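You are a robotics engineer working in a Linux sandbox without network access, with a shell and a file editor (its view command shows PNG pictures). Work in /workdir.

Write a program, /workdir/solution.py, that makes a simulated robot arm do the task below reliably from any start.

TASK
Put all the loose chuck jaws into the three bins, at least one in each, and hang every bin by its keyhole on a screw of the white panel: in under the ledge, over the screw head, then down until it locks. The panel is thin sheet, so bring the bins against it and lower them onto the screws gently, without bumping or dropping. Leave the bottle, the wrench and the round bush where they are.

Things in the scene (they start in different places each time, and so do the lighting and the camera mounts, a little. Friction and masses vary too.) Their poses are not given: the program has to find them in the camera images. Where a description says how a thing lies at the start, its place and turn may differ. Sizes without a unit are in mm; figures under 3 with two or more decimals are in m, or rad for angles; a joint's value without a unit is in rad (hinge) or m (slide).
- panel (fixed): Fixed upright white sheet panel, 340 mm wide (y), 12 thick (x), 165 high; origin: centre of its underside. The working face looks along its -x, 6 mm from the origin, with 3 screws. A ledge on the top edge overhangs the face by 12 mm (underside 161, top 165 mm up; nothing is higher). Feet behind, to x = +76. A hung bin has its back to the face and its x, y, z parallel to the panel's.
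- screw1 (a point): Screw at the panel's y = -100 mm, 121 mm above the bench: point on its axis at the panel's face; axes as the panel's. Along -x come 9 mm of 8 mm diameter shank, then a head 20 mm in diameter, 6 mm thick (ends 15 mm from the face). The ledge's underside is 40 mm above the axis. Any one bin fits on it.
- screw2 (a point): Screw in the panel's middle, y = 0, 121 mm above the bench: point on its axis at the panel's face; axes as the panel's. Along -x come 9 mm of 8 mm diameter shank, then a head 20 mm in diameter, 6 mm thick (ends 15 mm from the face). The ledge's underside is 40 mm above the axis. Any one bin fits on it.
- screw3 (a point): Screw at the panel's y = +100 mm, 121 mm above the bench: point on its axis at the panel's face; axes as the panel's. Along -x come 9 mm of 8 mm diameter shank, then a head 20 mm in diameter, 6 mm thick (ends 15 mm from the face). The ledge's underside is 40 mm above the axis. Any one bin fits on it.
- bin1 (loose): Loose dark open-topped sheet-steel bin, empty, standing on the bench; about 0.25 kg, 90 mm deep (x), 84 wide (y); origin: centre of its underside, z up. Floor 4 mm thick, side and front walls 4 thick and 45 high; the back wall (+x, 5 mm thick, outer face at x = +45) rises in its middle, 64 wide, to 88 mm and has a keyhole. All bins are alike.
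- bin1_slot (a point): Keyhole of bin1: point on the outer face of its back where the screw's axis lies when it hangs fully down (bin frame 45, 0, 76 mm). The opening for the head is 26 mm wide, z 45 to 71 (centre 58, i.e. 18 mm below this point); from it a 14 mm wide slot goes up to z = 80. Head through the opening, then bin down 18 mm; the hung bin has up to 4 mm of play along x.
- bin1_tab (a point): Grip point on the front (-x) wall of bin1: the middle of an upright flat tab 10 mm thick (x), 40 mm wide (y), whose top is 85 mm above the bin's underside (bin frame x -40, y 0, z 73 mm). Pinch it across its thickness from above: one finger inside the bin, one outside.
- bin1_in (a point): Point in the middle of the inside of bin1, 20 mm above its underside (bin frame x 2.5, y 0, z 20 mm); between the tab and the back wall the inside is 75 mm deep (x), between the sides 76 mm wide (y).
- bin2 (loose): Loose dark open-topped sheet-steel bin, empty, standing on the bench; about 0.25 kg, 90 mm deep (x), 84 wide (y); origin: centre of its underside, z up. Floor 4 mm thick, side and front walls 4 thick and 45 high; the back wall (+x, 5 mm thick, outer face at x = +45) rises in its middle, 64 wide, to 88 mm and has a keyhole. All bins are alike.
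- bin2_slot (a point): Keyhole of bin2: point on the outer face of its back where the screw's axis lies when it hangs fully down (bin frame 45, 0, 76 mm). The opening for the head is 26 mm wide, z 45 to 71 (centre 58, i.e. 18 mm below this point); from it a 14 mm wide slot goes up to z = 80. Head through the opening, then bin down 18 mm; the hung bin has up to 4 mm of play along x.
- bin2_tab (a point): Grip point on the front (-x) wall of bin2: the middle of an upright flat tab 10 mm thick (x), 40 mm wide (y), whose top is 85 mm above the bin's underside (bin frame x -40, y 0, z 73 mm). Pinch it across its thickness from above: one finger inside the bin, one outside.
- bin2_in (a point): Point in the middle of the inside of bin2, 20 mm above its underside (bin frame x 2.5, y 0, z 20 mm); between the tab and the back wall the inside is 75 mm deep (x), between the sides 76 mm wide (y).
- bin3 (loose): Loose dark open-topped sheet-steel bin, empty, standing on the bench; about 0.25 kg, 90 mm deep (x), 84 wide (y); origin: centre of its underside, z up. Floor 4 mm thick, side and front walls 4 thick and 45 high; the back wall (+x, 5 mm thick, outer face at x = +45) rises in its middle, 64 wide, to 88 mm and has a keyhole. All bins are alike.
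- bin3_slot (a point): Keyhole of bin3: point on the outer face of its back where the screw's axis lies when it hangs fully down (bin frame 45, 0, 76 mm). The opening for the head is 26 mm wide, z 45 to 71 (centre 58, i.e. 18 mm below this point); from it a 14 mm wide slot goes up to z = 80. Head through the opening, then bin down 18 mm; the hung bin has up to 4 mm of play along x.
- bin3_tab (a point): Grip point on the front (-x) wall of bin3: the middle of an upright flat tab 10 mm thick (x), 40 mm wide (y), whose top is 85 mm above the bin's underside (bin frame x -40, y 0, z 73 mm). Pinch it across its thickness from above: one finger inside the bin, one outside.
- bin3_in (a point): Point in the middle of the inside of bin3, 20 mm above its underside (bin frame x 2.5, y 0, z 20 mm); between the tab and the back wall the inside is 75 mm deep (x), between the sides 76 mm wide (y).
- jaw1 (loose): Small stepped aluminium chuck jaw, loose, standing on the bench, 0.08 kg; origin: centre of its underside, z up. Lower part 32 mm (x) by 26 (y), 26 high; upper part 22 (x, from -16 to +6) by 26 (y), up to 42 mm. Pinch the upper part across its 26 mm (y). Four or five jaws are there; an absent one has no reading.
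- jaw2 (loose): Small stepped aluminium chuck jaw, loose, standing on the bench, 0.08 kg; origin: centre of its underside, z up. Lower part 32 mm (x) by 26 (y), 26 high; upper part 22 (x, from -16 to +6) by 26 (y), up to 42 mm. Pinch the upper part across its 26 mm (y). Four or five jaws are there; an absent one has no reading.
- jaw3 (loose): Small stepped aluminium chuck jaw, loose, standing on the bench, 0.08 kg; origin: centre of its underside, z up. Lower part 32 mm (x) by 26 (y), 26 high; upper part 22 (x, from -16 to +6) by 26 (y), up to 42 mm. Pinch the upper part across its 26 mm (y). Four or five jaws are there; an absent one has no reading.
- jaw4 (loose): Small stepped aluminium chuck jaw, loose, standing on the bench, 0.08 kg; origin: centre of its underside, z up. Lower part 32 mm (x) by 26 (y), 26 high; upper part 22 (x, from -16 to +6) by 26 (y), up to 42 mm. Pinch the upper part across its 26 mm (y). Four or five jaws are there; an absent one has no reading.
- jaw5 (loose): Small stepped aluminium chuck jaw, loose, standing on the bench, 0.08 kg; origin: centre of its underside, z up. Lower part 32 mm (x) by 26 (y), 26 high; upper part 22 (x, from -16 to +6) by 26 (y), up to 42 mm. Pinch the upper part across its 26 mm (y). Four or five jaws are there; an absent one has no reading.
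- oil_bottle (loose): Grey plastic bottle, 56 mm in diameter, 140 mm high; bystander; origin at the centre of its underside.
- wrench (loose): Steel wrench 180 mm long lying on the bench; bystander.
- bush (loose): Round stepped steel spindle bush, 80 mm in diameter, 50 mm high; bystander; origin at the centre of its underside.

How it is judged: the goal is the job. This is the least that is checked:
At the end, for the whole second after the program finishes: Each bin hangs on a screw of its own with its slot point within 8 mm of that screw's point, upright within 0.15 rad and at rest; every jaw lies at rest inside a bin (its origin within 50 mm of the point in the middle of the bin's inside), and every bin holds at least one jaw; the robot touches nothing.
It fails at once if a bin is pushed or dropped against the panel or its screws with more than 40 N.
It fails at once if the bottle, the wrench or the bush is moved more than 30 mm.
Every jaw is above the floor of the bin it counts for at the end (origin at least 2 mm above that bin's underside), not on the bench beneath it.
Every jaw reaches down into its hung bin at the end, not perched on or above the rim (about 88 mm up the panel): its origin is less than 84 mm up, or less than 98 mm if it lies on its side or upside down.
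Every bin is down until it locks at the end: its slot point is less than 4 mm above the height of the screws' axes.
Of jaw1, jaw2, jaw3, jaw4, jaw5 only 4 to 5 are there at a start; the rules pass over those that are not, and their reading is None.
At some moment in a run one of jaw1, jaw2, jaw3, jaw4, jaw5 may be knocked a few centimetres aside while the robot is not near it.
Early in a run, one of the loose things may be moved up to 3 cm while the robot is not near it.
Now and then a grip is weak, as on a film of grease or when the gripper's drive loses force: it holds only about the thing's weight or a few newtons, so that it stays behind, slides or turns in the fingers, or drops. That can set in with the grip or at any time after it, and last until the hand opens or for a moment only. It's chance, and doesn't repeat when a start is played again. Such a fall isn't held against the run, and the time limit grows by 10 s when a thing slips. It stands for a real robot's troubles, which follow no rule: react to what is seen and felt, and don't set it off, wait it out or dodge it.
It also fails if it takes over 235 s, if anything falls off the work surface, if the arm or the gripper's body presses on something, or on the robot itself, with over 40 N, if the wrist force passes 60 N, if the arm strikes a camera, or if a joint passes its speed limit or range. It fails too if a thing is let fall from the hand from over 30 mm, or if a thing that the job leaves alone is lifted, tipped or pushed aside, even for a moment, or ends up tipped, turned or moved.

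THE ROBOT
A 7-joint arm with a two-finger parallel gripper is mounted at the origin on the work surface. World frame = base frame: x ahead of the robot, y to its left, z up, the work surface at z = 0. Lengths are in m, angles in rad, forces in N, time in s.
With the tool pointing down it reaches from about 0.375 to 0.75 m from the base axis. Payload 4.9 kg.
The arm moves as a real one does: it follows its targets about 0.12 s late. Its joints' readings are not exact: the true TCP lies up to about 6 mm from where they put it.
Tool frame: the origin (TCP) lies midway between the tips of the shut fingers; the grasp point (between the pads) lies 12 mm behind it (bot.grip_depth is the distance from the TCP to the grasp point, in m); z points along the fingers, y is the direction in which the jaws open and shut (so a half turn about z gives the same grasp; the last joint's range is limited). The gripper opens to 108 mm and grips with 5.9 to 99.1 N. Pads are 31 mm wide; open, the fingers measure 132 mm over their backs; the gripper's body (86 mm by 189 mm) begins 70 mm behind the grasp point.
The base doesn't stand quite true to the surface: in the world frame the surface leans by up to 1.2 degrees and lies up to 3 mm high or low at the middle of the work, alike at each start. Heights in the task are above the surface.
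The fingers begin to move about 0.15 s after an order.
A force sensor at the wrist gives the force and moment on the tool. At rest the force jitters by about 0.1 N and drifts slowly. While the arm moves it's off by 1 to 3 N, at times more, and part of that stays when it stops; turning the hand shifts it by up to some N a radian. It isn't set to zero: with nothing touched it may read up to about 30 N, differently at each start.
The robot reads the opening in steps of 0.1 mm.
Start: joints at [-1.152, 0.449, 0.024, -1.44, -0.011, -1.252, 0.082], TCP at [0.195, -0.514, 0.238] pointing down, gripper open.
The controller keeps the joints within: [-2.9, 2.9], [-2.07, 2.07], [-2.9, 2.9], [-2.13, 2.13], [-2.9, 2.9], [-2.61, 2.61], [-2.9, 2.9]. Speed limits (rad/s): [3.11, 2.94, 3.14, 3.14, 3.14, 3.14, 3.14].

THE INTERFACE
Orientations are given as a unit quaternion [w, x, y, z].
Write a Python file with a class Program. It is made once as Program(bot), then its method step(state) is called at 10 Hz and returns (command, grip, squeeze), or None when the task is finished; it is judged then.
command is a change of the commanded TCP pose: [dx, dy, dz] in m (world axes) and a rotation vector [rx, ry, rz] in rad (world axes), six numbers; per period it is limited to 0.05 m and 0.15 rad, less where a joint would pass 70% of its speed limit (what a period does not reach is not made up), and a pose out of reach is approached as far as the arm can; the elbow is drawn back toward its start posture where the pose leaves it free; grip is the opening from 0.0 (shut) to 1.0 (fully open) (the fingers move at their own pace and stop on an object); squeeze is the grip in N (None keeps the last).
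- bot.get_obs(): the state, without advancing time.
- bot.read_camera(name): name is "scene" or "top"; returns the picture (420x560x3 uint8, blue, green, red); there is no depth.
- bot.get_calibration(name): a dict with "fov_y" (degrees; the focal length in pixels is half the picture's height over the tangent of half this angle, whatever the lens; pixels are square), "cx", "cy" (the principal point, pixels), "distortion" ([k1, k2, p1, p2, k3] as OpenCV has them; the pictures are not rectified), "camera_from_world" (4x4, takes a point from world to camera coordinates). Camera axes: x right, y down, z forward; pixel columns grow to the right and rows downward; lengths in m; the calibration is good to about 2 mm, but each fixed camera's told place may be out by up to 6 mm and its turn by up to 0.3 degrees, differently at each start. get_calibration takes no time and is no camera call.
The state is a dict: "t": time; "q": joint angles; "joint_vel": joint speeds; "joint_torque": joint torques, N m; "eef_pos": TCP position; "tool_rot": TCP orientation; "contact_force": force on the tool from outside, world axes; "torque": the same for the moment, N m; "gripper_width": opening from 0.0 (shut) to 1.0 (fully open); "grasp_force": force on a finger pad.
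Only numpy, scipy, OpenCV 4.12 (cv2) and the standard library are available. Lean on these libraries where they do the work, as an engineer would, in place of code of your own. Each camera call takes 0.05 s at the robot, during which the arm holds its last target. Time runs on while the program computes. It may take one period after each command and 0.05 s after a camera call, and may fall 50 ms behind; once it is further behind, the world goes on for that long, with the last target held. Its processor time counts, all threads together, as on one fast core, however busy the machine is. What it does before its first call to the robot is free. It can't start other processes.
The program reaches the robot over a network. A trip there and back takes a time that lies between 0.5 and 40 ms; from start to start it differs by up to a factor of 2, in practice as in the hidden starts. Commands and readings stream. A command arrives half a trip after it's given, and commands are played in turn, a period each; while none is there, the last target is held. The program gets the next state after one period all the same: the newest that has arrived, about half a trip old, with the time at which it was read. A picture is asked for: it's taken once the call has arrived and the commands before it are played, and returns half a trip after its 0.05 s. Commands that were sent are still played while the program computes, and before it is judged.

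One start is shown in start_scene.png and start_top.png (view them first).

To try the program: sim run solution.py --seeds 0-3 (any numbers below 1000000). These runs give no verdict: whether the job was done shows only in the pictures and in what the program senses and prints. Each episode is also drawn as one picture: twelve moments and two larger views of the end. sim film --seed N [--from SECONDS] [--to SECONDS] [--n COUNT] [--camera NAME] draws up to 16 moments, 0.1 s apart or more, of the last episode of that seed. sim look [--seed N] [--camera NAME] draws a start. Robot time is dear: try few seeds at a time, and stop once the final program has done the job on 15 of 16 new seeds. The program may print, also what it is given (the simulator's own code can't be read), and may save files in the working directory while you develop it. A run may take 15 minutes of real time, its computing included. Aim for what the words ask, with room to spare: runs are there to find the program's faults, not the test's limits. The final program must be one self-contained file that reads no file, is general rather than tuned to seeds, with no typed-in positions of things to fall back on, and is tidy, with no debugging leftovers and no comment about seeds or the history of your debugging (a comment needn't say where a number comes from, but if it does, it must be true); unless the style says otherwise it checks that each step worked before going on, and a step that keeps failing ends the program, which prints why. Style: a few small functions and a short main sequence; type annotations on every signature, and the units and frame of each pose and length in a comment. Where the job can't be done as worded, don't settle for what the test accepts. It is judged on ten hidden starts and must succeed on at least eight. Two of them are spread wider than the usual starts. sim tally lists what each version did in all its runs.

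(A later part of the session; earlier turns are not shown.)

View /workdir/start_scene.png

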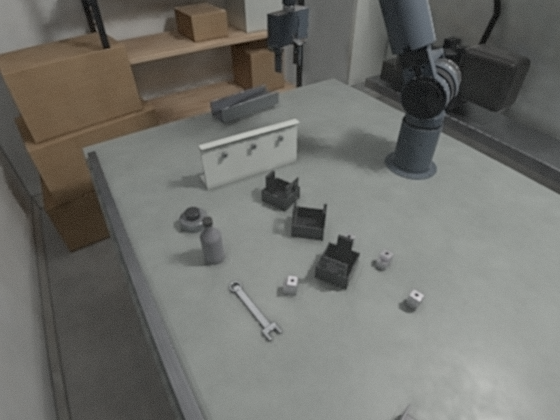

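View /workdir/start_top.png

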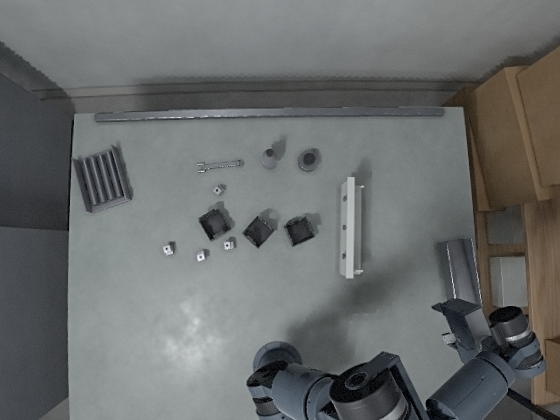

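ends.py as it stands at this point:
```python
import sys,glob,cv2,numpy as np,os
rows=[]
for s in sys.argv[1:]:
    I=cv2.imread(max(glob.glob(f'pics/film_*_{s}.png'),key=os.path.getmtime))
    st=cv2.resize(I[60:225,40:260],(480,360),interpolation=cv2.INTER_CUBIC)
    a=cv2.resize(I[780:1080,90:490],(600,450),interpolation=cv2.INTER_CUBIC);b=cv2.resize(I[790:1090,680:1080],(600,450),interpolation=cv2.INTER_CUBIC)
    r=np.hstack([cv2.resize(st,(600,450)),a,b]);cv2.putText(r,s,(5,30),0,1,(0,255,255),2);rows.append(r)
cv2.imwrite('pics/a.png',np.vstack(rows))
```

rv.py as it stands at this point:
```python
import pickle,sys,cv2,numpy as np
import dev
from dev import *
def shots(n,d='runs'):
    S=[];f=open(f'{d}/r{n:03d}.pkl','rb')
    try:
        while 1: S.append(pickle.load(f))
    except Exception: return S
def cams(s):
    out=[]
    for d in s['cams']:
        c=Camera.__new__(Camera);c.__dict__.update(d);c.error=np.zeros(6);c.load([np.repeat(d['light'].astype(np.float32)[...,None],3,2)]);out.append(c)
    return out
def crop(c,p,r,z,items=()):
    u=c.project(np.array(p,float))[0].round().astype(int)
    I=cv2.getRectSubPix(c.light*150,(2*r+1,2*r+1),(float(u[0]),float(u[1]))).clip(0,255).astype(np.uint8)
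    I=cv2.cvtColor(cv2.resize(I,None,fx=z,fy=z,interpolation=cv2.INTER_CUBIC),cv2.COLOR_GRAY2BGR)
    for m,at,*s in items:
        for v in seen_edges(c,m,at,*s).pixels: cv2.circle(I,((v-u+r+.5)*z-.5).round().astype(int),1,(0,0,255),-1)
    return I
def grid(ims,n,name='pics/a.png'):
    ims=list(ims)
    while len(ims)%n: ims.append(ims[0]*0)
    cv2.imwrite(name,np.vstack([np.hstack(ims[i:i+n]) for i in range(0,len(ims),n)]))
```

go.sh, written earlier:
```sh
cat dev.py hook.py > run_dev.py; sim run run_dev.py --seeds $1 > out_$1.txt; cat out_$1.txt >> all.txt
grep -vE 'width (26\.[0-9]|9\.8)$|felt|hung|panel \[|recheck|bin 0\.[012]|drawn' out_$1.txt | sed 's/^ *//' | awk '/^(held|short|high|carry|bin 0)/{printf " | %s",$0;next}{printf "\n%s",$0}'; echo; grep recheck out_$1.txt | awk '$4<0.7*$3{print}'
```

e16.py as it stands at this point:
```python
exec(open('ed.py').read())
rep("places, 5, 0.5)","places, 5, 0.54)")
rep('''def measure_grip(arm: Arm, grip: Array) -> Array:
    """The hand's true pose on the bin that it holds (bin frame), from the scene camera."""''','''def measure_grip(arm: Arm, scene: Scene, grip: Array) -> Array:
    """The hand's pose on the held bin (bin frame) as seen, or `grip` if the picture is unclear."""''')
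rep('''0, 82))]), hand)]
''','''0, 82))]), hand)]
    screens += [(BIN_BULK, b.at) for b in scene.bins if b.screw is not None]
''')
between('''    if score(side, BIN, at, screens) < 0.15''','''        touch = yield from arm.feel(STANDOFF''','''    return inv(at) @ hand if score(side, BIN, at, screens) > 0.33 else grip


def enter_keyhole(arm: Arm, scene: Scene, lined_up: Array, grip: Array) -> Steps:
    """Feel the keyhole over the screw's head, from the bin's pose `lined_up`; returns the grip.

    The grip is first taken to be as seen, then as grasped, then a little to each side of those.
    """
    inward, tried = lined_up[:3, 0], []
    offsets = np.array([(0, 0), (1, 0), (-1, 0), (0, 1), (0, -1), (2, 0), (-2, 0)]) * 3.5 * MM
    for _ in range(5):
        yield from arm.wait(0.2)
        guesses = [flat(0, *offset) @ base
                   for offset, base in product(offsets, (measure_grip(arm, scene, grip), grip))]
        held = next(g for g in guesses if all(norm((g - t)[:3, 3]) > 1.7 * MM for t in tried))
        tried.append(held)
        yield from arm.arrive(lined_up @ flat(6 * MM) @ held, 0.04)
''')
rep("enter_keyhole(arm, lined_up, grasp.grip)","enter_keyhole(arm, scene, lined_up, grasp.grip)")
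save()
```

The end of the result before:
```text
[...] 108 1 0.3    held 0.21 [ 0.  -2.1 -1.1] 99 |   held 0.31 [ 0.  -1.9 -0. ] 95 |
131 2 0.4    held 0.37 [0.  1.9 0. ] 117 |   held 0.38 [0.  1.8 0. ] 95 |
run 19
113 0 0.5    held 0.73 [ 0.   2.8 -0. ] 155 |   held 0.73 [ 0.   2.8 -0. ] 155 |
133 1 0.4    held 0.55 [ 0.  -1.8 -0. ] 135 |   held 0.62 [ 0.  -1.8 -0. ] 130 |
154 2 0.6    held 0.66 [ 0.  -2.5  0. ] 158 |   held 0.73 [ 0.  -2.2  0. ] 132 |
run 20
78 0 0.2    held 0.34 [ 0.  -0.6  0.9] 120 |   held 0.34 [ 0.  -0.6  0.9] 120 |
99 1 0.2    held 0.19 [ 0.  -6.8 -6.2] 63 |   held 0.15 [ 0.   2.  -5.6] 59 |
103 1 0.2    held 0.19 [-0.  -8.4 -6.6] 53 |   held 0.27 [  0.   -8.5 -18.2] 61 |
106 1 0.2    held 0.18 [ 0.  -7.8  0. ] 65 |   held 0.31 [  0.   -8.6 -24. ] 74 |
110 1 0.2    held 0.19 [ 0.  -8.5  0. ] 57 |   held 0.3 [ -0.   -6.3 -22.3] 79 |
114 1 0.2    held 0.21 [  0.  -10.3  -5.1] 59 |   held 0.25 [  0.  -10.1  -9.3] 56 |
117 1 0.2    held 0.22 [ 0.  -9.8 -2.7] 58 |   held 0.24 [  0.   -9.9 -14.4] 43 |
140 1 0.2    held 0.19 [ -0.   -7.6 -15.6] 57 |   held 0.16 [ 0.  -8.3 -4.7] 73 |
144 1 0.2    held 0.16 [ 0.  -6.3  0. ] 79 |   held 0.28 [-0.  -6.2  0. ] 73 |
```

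```bash
cd /workdir; export OMP_NUM_THREADS=1 OPENBLAS_NUM_THREADS=1; cat > e17.py <<'E'
exec(open('ed.py').read())
rep('''    return inv(at) @ hand if score(side, BIN, at, screens) > 0.33 else grip
''','''    seen = inv(at) @ hand
    # The further the fit lies from the grasp, the more clearly the picture must show it.
    needed = np.interp(norm((seen - grip)[:3, 3]), (0, 9 * MM), (0.22, 0.4))
    return seen if score(side, BIN, at, screens) > needed else grip
''')
save()
E
python3 e17.py; sh go.sh 201
```

```text

seed 201: ran (150.24 s, 17.27 s of it while the program computed)
peaks (forces smoothed over 0.04 s; joint_speed as a share of its limit): {'wrist_N': 24.36, 'joint_speed': 0.45}
printed:
file runs/r021.pkl | bin 0.66 [0.458 0.049] | bin 0.6 [ 0.579 -0.02 ] | bin 0.57 [0.608 0.122] | bin 0.31 [ 0.341 -0.241]
jaw 0.43 0 [0.727 0.148]
bottle [(0.83, 0.798, 0.08), (0.83, 0.798, 0.08), (0.29, 0.615, -0.248), (0.28, 0.618, -0.248)]
cams [array([ 0.6, -0.2, -0.3,  0.4,  0.1,  0.4]), array([-0.2,  0.2,  0.3, -0.1, -0.4, -0. ])] [(63, 0.19), (73, 0.21), (69, 0.23)]
jaw 0.42 0 [0.727 0.148]
13.9 put_jaw [0, 0, 0] 4
jaw 0.42 0 [0.727 0.148]
28.5 put_jaw [0, 0, 1] 4
jaw 0.42 0 [0.727 0.148]
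43.0 put_jaw [0, 0, 2] 4
jaw 0.43 0 [0.727 0.148]
jaw 0.42 0 [0.727 0.149]
57.1 put_jaw [1, 0, 2] 4
jaw 0.42 0 [0.727 0.148]
jaw 0.41 0 [0.727 0.148]
71.6 hang_bin [1, 1, 2] 4 | carry height 0.127 0.034 [ 0.48  0.19  0.06 -0.42] | held 0.4 [-0.  -1.7 -3.2] 119 | short -1.6 | high -3.6
jaw 0.42 0 [0.727 0.148]
jaw 0.42 0 [0.727 0.148]
91.0 hang_bin [1, 1, 2] 4 | carry height 0.176 0.034 [ 0.64  0.13  0.06 -2.63] | held 0.19 [ 0.  -2.4 -6.3] 48 | short -1.8 | high -0.2
jaw 0.42 0 [0.727 0.148]
jaw 0.42 0 [0.727 0.148]
112.5 shift_bin [1, 2, 1] 4 | carry height 0.127 0.034 [ 0.59 -0.1   0.06  0.24] | bin 0.57 [ 0.443 -0.018] | bin 0.57 [ 0.443 -0.018] | bin 0.44 [0.457 0.001]
jaw 0.41 0 [0.727 0.148]
129.7 hang_bin [1, 2, 1] 4 | carry height 0.127 0.034 [0.41 0.02 0.06 0.84] | held 0.4 [ 0.  -1.6 -1.2] 102 | short -1.3 | high -1.5
jaw 0.42 0 [0.727 0.148]
jaw 0.41 0 [0.727 0.148]
Done: every bin hangs on its screw with its jaws.
1 run
```

```bash
cd /workdir; export OMP_NUM_THREADS=1 OPENBLAS_NUM_THREADS=1; grep -v '#D$' dev.py > solution.py; awk 'length>100' solution.py; python3 -m pyflakes solution.py; sim run solution.py --seeds 300-303 | grep -v drawn; python3 ends.py 300 301 302 303
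```

View /workdir/pics/a.png

```text
seed 300: stopped at 245.01 s: out of time (245.01 s, 18.12 s of it while the program computed)
  peaks (forces smoothed over 0.04 s; joint_speed as a share of its limit): {'wrist_N': 22.39, 'joint_speed': 0.4}
  printed:
    39 s: the jaw does not go down into the bin
    103 s: the jaw does not go down into the bin
    121 s: the jaw does not go down into the bin
    139 s: the jaw does not go down into the bin
    157 s: the jaw does not go down into the bin
    175 s: the jaw does not go down into the bin
seed 301: ran (213.8 s, 26.14 s of it while the program computed)
  peaks (forces smoothed over 0.04 s; joint_speed as a share of its limit): {'wrist_N': 25.92, 'joint_speed': 0.45}
  printed:
    Stopped: six tries in a row have brought no progress
seed 302: ran (179.01 s, 15.52 s of it while the program computed)
  peaks (forces smoothed over 0.04 s; joint_speed as a share of its limit): {'wrist_N': 15.07, 'joint_speed': 0.42}
  printed:
    Done: every bin hangs on its screw with its jaws.
seed 303: ran (156.27 s, 15.4 s of it while the program computed)
  peaks (forces smoothed over 0.04 s; joint_speed as a share of its limit): {'wrist_N': 6.44, 'joint_speed': 0.43}
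  printed:
    96 s: the bin is not held properly (opening 4.4 mm)
    Done: every bin hangs on its screw with its jaws.
4 run
```

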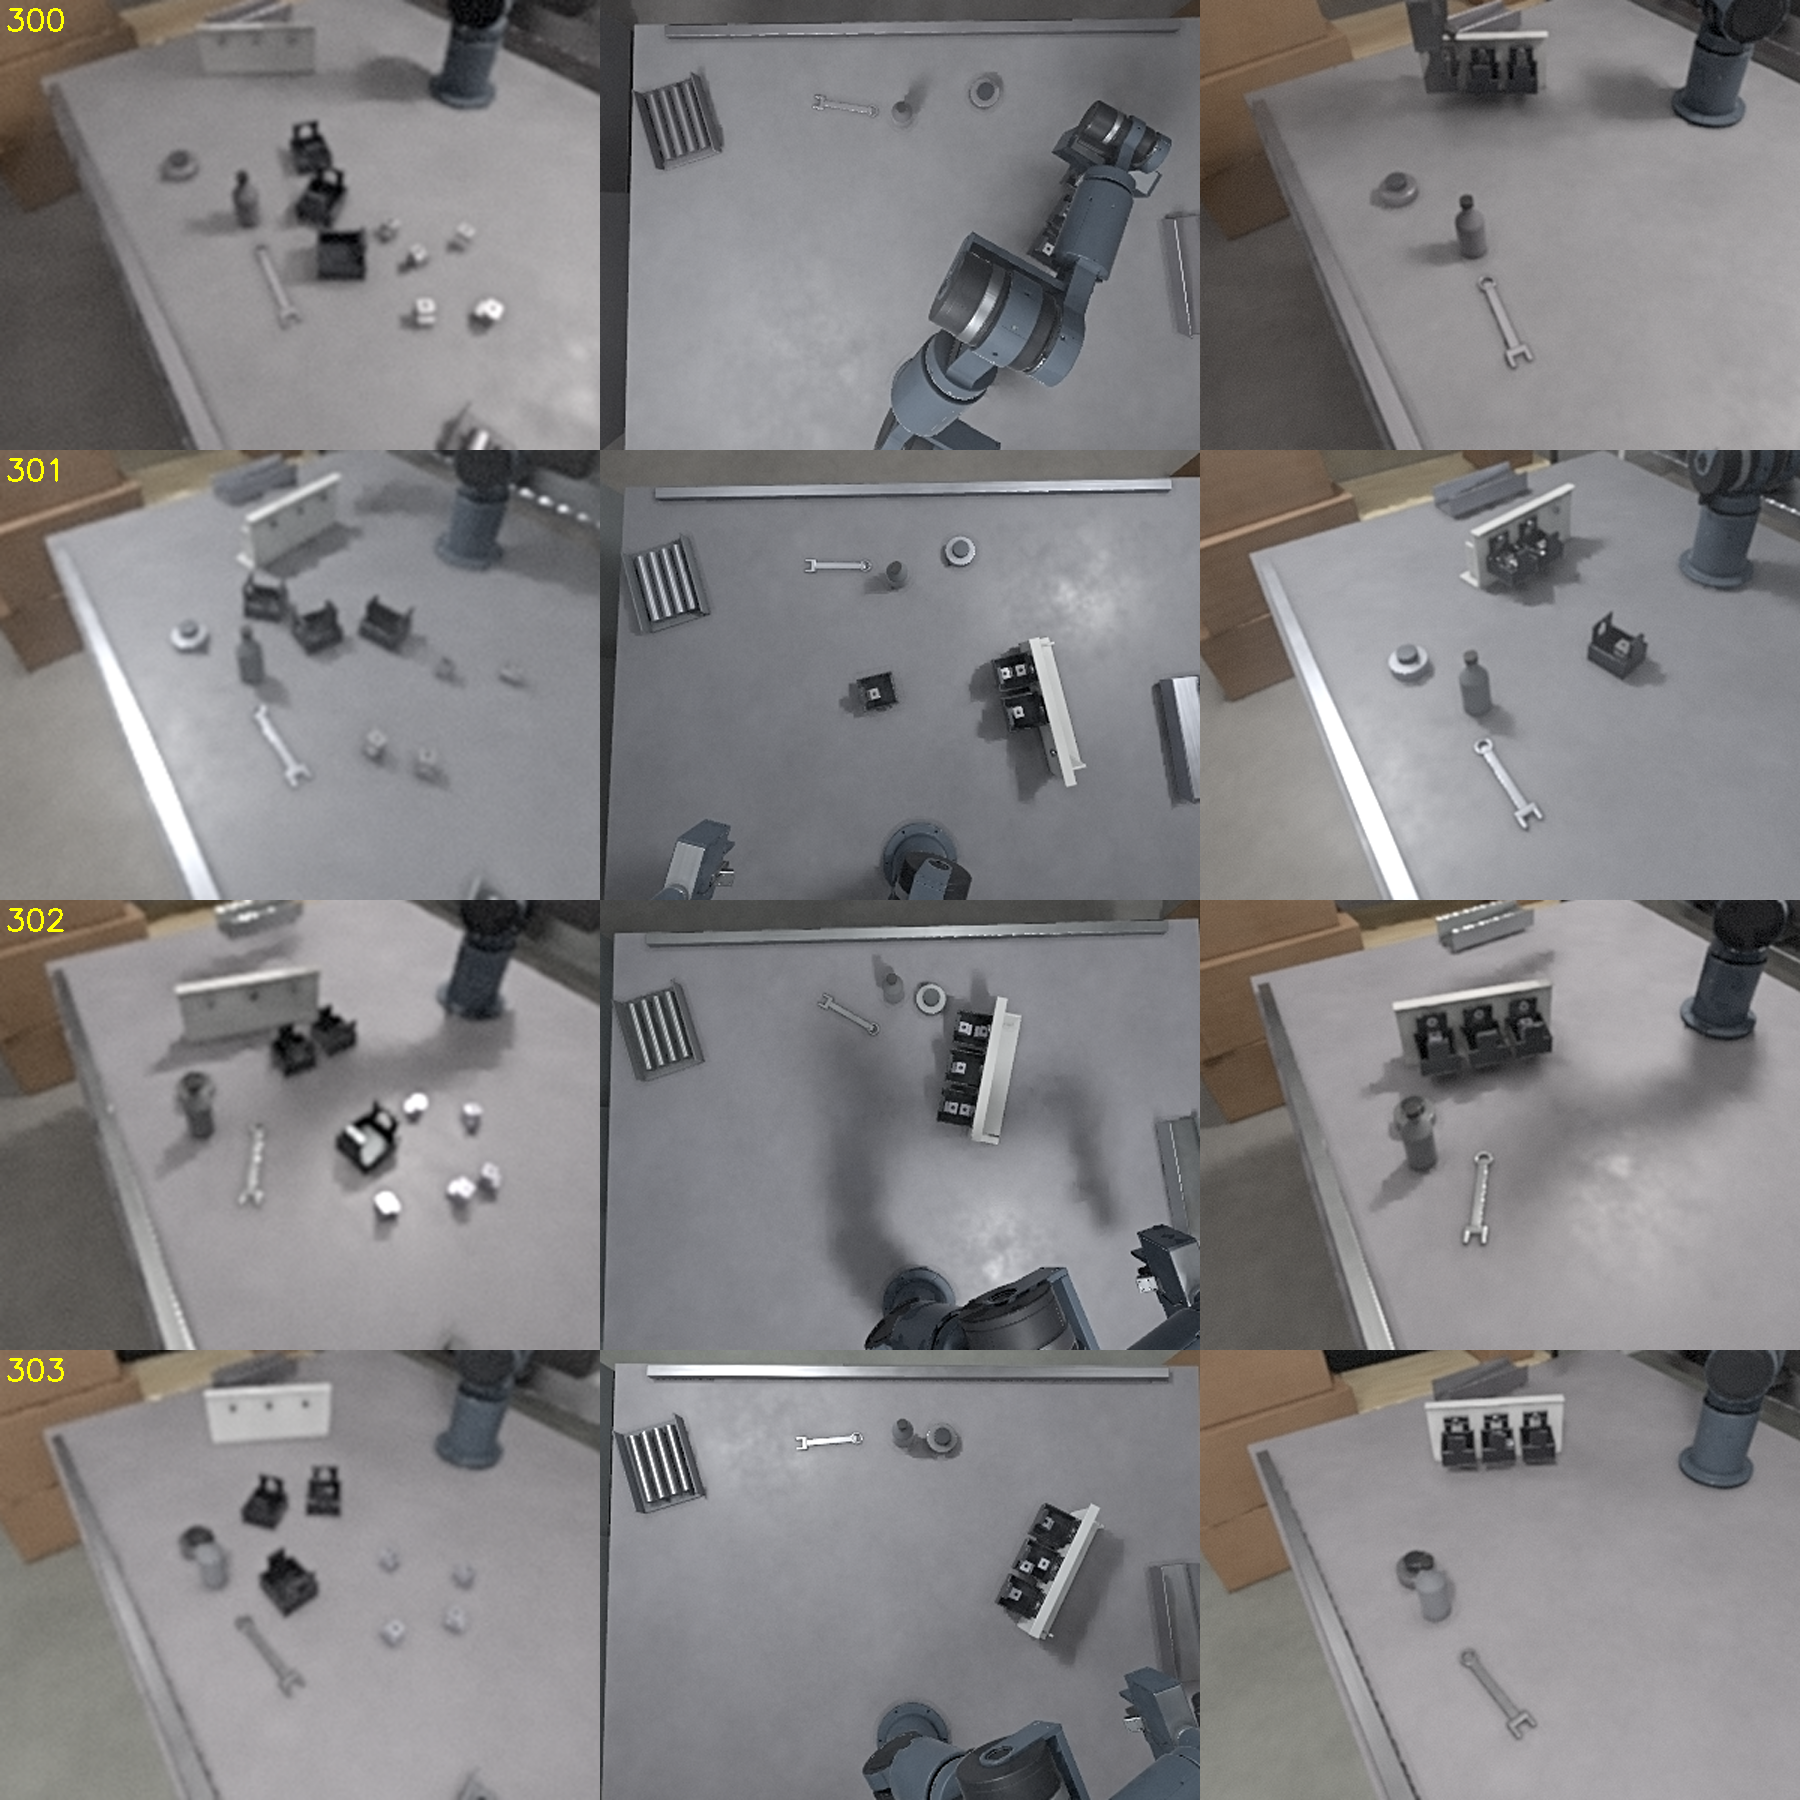

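```bash
cd /workdir; export OMP_NUM_THREADS=1 OPENBLAS_NUM_THREADS=1; sim film --seed 300 --from 20 --to 110 --n 16 --camera top; lim(){ cp hook0.py hook.py; printf "_s2=Program.step\nProgram.step=lambda self,st: None if st['t']>$1 else _s2(self,st)\n" >> hook.py; }; lim 48; sh go.sh 300; grep -E 'felt|width|way' out_300.txt; lim 18; sh go.sh 301; cp hook0.py hook.py; ls; grep -n -i "def \|^[A-Z]" kin*.py 2>/dev/null | head -20
```

```text
picture: /workdir/pics/part_3_300.png

seed 300: ran (49.39 s, 9.58 s of it while the program computed)
peaks (forces smoothed over 0.04 s; joint_speed as a share of its limit): {'wrist_N': 13.91, 'joint_speed': 0.36}
printed:
file runs/r022.pkl | bin 0.6 [ 0.544 -0.015] | bin 0.59 [0.633 0.246] | bin 0.57 [0.583 0.119]
bottle [(0.95, 0.728, 0.055), (0.95, 0.728, 0.055), (0.46, 0.598, 0.37), (0.27, 0.783, -0.145)]
cams [array([-0.6,  0.2,  0.4, -0.1, -0.1, -0.2]), array([ 0.2,  0.3, -0.3, -0.3,  0.2, -0.1])] [(76, 0.13), (73, 0.18), (68, 0.11)]
14.1 put_jaw [0, 0, 0] 5
28.8 put_jaw [0, 0, 1] 5
39 s: the jaw does not go down into the bin
46.6 put_jaw [0, 0, 1] 5
1 run
       way -0.24 30 50
       way -0.47 277 177
       way -0.39 347 214
       way -0.13 279 342
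       way 0.1 200 263
       way -0.39 332 207
       way -0.16 17 49
       way -0.41 161 182
       width 26.0
       width 26.1
       felt [-0.2, 0.4, 11.2] 14.1 2.5 max before 0
       felt [-0.1, -0.0, -0.0, 0.0, -0.2, 14.9] 14.5 22.3 max before 0.3

seed 301: ran (19.39 s, 6.58 s of it while the program computed)
peaks (forces smoothed over 0.04 s; joint_speed as a share of its limit): {'wrist_N': 3.96, 'joint_speed': 0.34}
printed:
file runs/r023.pkl | bin 0.63 [ 0.599 -0.115] | bin 0.59 [0.406 0.122] | bin 0.49 [0.554 0.032] | bin 0.49 [0.554 0.032]
jaw 0.6 0 [0.395 0.265]
jaw 0.42 0 [ 0.786 -0.11 ]
jaw 0.4 0 [ 0.789 -0.107]
bottle [(0.88, 0.728, 0.045), (0.87, 0.728, 0.042), (0.31, 0.178, -0.605), (0.28, 0.77, -0.1)]
cams [array([ 0.3,  0. , -0.3, -0.9,  0.7,  0.4]), array([ 1.2,  0.3, -0.5, -0.6,  1. , -0.5])] [(76, 0.22), (70, 0.26), (68, 0.15)]
13.2 put_jaw [0, 0, 0] 4
1 run
all.txt
data
dev.py
dev_e7.py
dev_old.py
e1.py
e10.py
e11.py
e12.py
e13.py
e14.py
e15.py
e16.py
e17.py
e2.py
e3.py
e4.py
e5.py
e6.py
e7.py
e8.py
e9.py
ed.py
ends.py
fin.py
fk.py
g.npy
go.sh
grab.py
hook.py
hook0.py
lg.py
logs
lost12.pkl
lost14.pkl
o.txt
out_100.txt
out_107.txt
out_201.txt
out_3-6.txt
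out_300.txt
out_301.txt
out_6-7.txt
out_8-9.txt
out_8.txt
pics
pk.py
probe.py
run_dev.py
runs
rv.py
solution.py
stage.py
start_scene.png
start_top.png
t1.py
t10.py
t11.py
t12.py
t13.py
t14.py
t2.py
t20.py
t21.py
t22.py
t23.py
t24.py
t25.py
t26.py
t27.py
t3.py
t4.py
t5.py
t6.py
t7.py
t8.py
t9.py
v.py
v2.py
v3.py
vis.py
x.npy
```

```bash
cd /workdir; export OMP_NUM_THREADS=1 OPENBLAS_NUM_THREADS=1; cat fk.py; cat > t28.py <<'E'
from rv import *
S=shots(22);ims=[]
S2=[s for s in S if s['n']==2]
C=cams(S2[1]);sc=Scene(refine(C,LEDGE,find_panel(C)));survey(C,sc)
for s in S2[:3]:
    C=cams(s);C[0].view,C[1].view=[c.view for c in cams(S2[1])];find_bins(C,sc)
    p=[.6,.18,.04]
    ims+=[crop(c,p,45,5,it) for it in([],[(BIN,b.at) for b in sc.bins]) for c in C]
    print([(b.at[:2,3].round(3),round(yaw_of(b.at),2)) for b in sc.bins])
grid(ims,4)
for l in shots(22,'logs'):
    if 34<l[0]['t']<37.5 or 22<l[0]['t']<25: print(round(l[0]['t'],1),l[2][:3,3].round(4),round(yaw_of(l[2]),2),np.round(l[0]['contact_force'],1))
C=cams(shots(23)[-1]) if 0 else cams([s for s in shots(23) if s['n']==2][0]);P=refine(C,LEDGE,find_panel(C));print(P.round(3))
for y in SCREWS: print([polar(P@on_screw(y,o)@TAB_GRIP).round(3) for o in(0,.027)])
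E
python3 t28.py
```

View /workdir/pics/a.png

```text
from rv import *
def fk(q,g):
    T=np.eye(4)
    for i,(a,s) in enumerate(((2,1),(1,1),(2,1),(1,-1),(2,1),(1,-1),(2,1))):
        T=T@pose(g[3*i:3*i+3],np.eye(3)[a]*s*q[i])
    return T@pose(g[21:24],g[24:27])
def tool(st): return pose(st['eef_pos'],Rotation.from_quat(np.roll(st['tool_rot'],-1)).as_rotvec())
if __name__=='__main__':
    L=[l[0] for l in shots(1,'logs')[::25]]
    def r(g): return np.concatenate([(fk(s['q'],g)-tool(s))[:3].ravel() for s in L]+[g*1e-4])
    x=least_squares(r,np.zeros(27)+.01);print(x.x.round(4).reshape(-1,3),abs(x.fun).max());np.save('g.npy',x.x)
   panel [0.04, 0.07, 0.11, 0.13, 0.74]
   way -0.23 31 51
   way -0.4 352 206
   way -0.51 245 171
   way -0.43 286 232
   way 0.04 58 111
   bin 0.6 [ 0.544 -0.014]
   bin 0.59 [0.633 0.246]
   bin 0.58 [0.584 0.12 ]
   bin 0.51 [0.588 0.122]
   bin 0.24 [0.74  0.033]
   bottle [(0.95, 0.728, 0.055), (0.95, 0.728, 0.055), (0.27, 0.77, -0.143), (0.27, 0.273, -0.6)]
[(array([ 0.544, -0.014]), -1.91), (array([0.633, 0.246]), -0.59), (array([0.584, 0.12 ]), -2.63)]
[(array([ 0.544, -0.014]), -1.91), (array([0.633, 0.246]), -0.59), (array([0.584, 0.12 ]), -2.63)]
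[(array([ 0.544, -0.014]), -1.91), (array([0.633, 0.246]), -0.59), (array([0.584, 0.12 ]), -2.63)]
22.0 [0.5991 0.1282 0.0652] 0.51 [-8.5  1.   0.4]
22.1 [0.599  0.1281 0.0631] 0.51 [-7.9  0.9  0.4]
22.2 [0.599  0.1281 0.0611] 0.51 [-7.9  0.6  0.3]
22.3 [0.5989 0.1281 0.0591] 0.51 [-8.3  0.7  0.4]
22.4 [0.5989 0.1281 0.0572] 0.51 [-7.9  0.9  0.3]
22.5 [0.5989 0.1281 0.0553] 0.51 [-8.3  0.6  0. ]
22.6 [0.5989 0.1281 0.0533] 0.51 [-8.9  0.5  0. ]
22.7 [0.5989 0.1281 0.0514] 0.51 [-8.3  0.2  0.3]
22.8 [0.5989 0.1281 0.0494] 0.51 [-7.6  0.3  0.2]
22.9 [0.5989 0.1281 0.0475] 0.51 [-8.2  0.9  0.2]
23.0 [0.5989 0.1281 0.0455] 0.51 [-8.7  0.5  0.2]
23.1 [0.5989 0.1281 0.0437] 0.51 [-8.3  0.3  0. ]
23.2 [0.5989 0.1281 0.0417] 0.51 [-8.5  0.8 -0.1]
23.3 [0.5989 0.1281 0.0397] 0.51 [-8.3  0.6 -0.3]
23.4 [0.5989 0.1281 0.0378] 0.51 [-8.1  0.7  0.4]
23.5 [0.5989 0.1281 0.0359] 0.51 [-8.2  0.4  0. ]
23.6 [0.5989 0.1281 0.0339] 0.51 [-7.9  0.4  0.3]
23.7 [0.5989 0.1281 0.032 ] 0.51 [-8.8  0.9  0.1]
23.8 [0.5989 0.1281 0.0301] 0.51 [-8.1  0.4 -0. ]
23.9 [0.5989 0.1281 0.0281] 0.51 [-8.3  0.8 -0. ]
24.0 [0.5989 0.1281 0.0262] 0.51 [-8.2  0.8 -0.2]
24.1 [0.5989 0.1281 0.0243] 0.51 [-8.1  0.6 -0.1]
24.2 [0.5987 0.128  0.0234] 0.51 [-8.1  0.6  0.1]
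24.3 [0.5988 0.1281 0.0234] 0.51 [-8.1  0.7  0.9]
24.4 [0.5988 0.1281 0.0233] 0.51 [-8.   0.7  0.9]
24.5 [0.5989 0.1281 0.0234] 0.51 [-8.   0.9  1. ]
24.6 [0.5988 0.1281 0.0233] 0.51 [-8.1  0.8  0.9]
24.7 [0.5988 0.1281 0.0232] 0.51 [-8.1  0.8  0.5]
24.8 [0.5988 0.1281 0.0233] 0.51 [-7.6  1.5 -0.7]
24.9 [0.5978 0.1278 0.026 ] 0.51 [-7.2  0.7  0.3]
34.2 [0.5717 0.114  0.0918] 0.5 [-8.3  0.8  0.4]
34.3 [0.5723 0.1137 0.0919] 0.51 [-8.8  0.5  0.9]
34.4 [0.5727 0.1142 0.091 ] 0.51 [-8.4  0.1  1.5]
34.5 [0.5733 0.1143 0.0871] 0.51 [-7.3  0.6  0.4]
34.6 [0.5728 0.1136 0.0803] 0.51 [-8.6  0.7  0.1]
34.7 [0.5723 0.1133 0.0737] 0.51 [-7.9  0.5 -0.2]
34.8 [0.5721 0.1132 0.0703] 0.51 [-8.3  0.4  0.1]
34.9 [0.5718 0.113  0.0695] 0.51 [-8.6  0.7 -0.2]
35.0 [0.5703 0.1121 0.0692] 0.51 [-8.4  0.8  0.8]
35.1 [0.5681 0.1108 0.0695] 0.51 [-8.7  0.6  0.6]
35.2 [0.5661 0.1095 0.07  ] 0.51 [-8.2  0.7  0.5]
35.3 [0.5652 0.1089 0.0703] 0.51 [-8.3  0.5  0.3]
35.4 [0.5649 0.1088 0.0702] 0.51 [-8.1  0.7  0.5]
35.5 [0.5649 0.1089 0.0703] 0.51 [-8.5  0.5  0.3]
35.6 [0.5649 0.1089 0.0703] 0.51 [-8.4  0.5  0.9]
35.7 [0.5653 0.109  0.0696] 0.51 [-10.9  -0.1  11.7]
35.8 [0.565  0.1088 0.0675] 0.51 [-10.5   0.2  14.6]
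35.9 [0.5653 0.1085 0.0665] 0.51 [-7.7  0.4  4.9]
36.0 [0.5652 0.1086 0.0665] 0.51 [-7.9  0.7  3. ]
36.1 [0.5647 0.1087 0.0666] 0.51 [-7.9  0.6  1.7]
36.2 [0.5643 0.1087 0.0667] 0.51 [-8.2  0.9 -0.1]
36.3 [0.564  0.1088 0.0669] 0.51 [-8.4  0.5 -1.5]
36.4 [0.5637 0.1087 0.0698] 0.51 [-8.2  0.8 -0.8]
36.5 [0.5636 0.1086 0.0799] 0.51 [-7.5 -0.2 -0.6]
36.6 [0.5641 0.1082 0.0986] 0.51 [-7.4  1.4  1. ]
36.7 [0.5646 0.1082 0.1232] 0.51 [-7.9 -1.   0.1]
36.8 [0.565  0.1088 0.1498] 0.51 [-6.5  1.8  0.4]
36.9 [0.5651 0.1092 0.1761] 0.51 [-7.8  1.1  0.9]
37.0 [0.5652 0.1095 0.1995] 0.51 [-7.9  1.1  2.2]
37.1 [0.5653 0.1096 0.2162] 0.51 [-8.3  0.7  0.6]
37.2 [0.5651 0.1096 0.2238] 0.51 [-8.7 -1.4 -0.4]
37.3 [0.5638 0.1122 0.2249] 0.5 [-9.3 -0.7  0.3]
37.4 [0.561  0.1228 0.2252] 0.47 [-7.3 -0.7  1. ]
37.5 [0.5546 0.1429 0.2251] 0.43 [-7.  -1.1 -0.6]
   panel [0.03, 0.05, 0.05, 0.28, 0.68]
[[ 0.209  0.978  0.     0.382]
 [-0.978  0.209  0.    -0.322]
 [ 0.     0.     1.     0.   ]
 [ 0.     0.     0.     1.   ]]
[array([ 0.367, -0.763,  0.11 ,  0.974]), array([ 0.345, -0.719,  0.11 ,  0.93 ])]
[array([ 0.431, -0.57 ,  0.11 ,  0.781]), array([ 0.413, -0.524,  0.11 ,  0.735])]
[array([ 0.507, -0.431,  0.11 ,  0.642]), array([ 0.491, -0.387,  0.11 ,  0.598])]
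```

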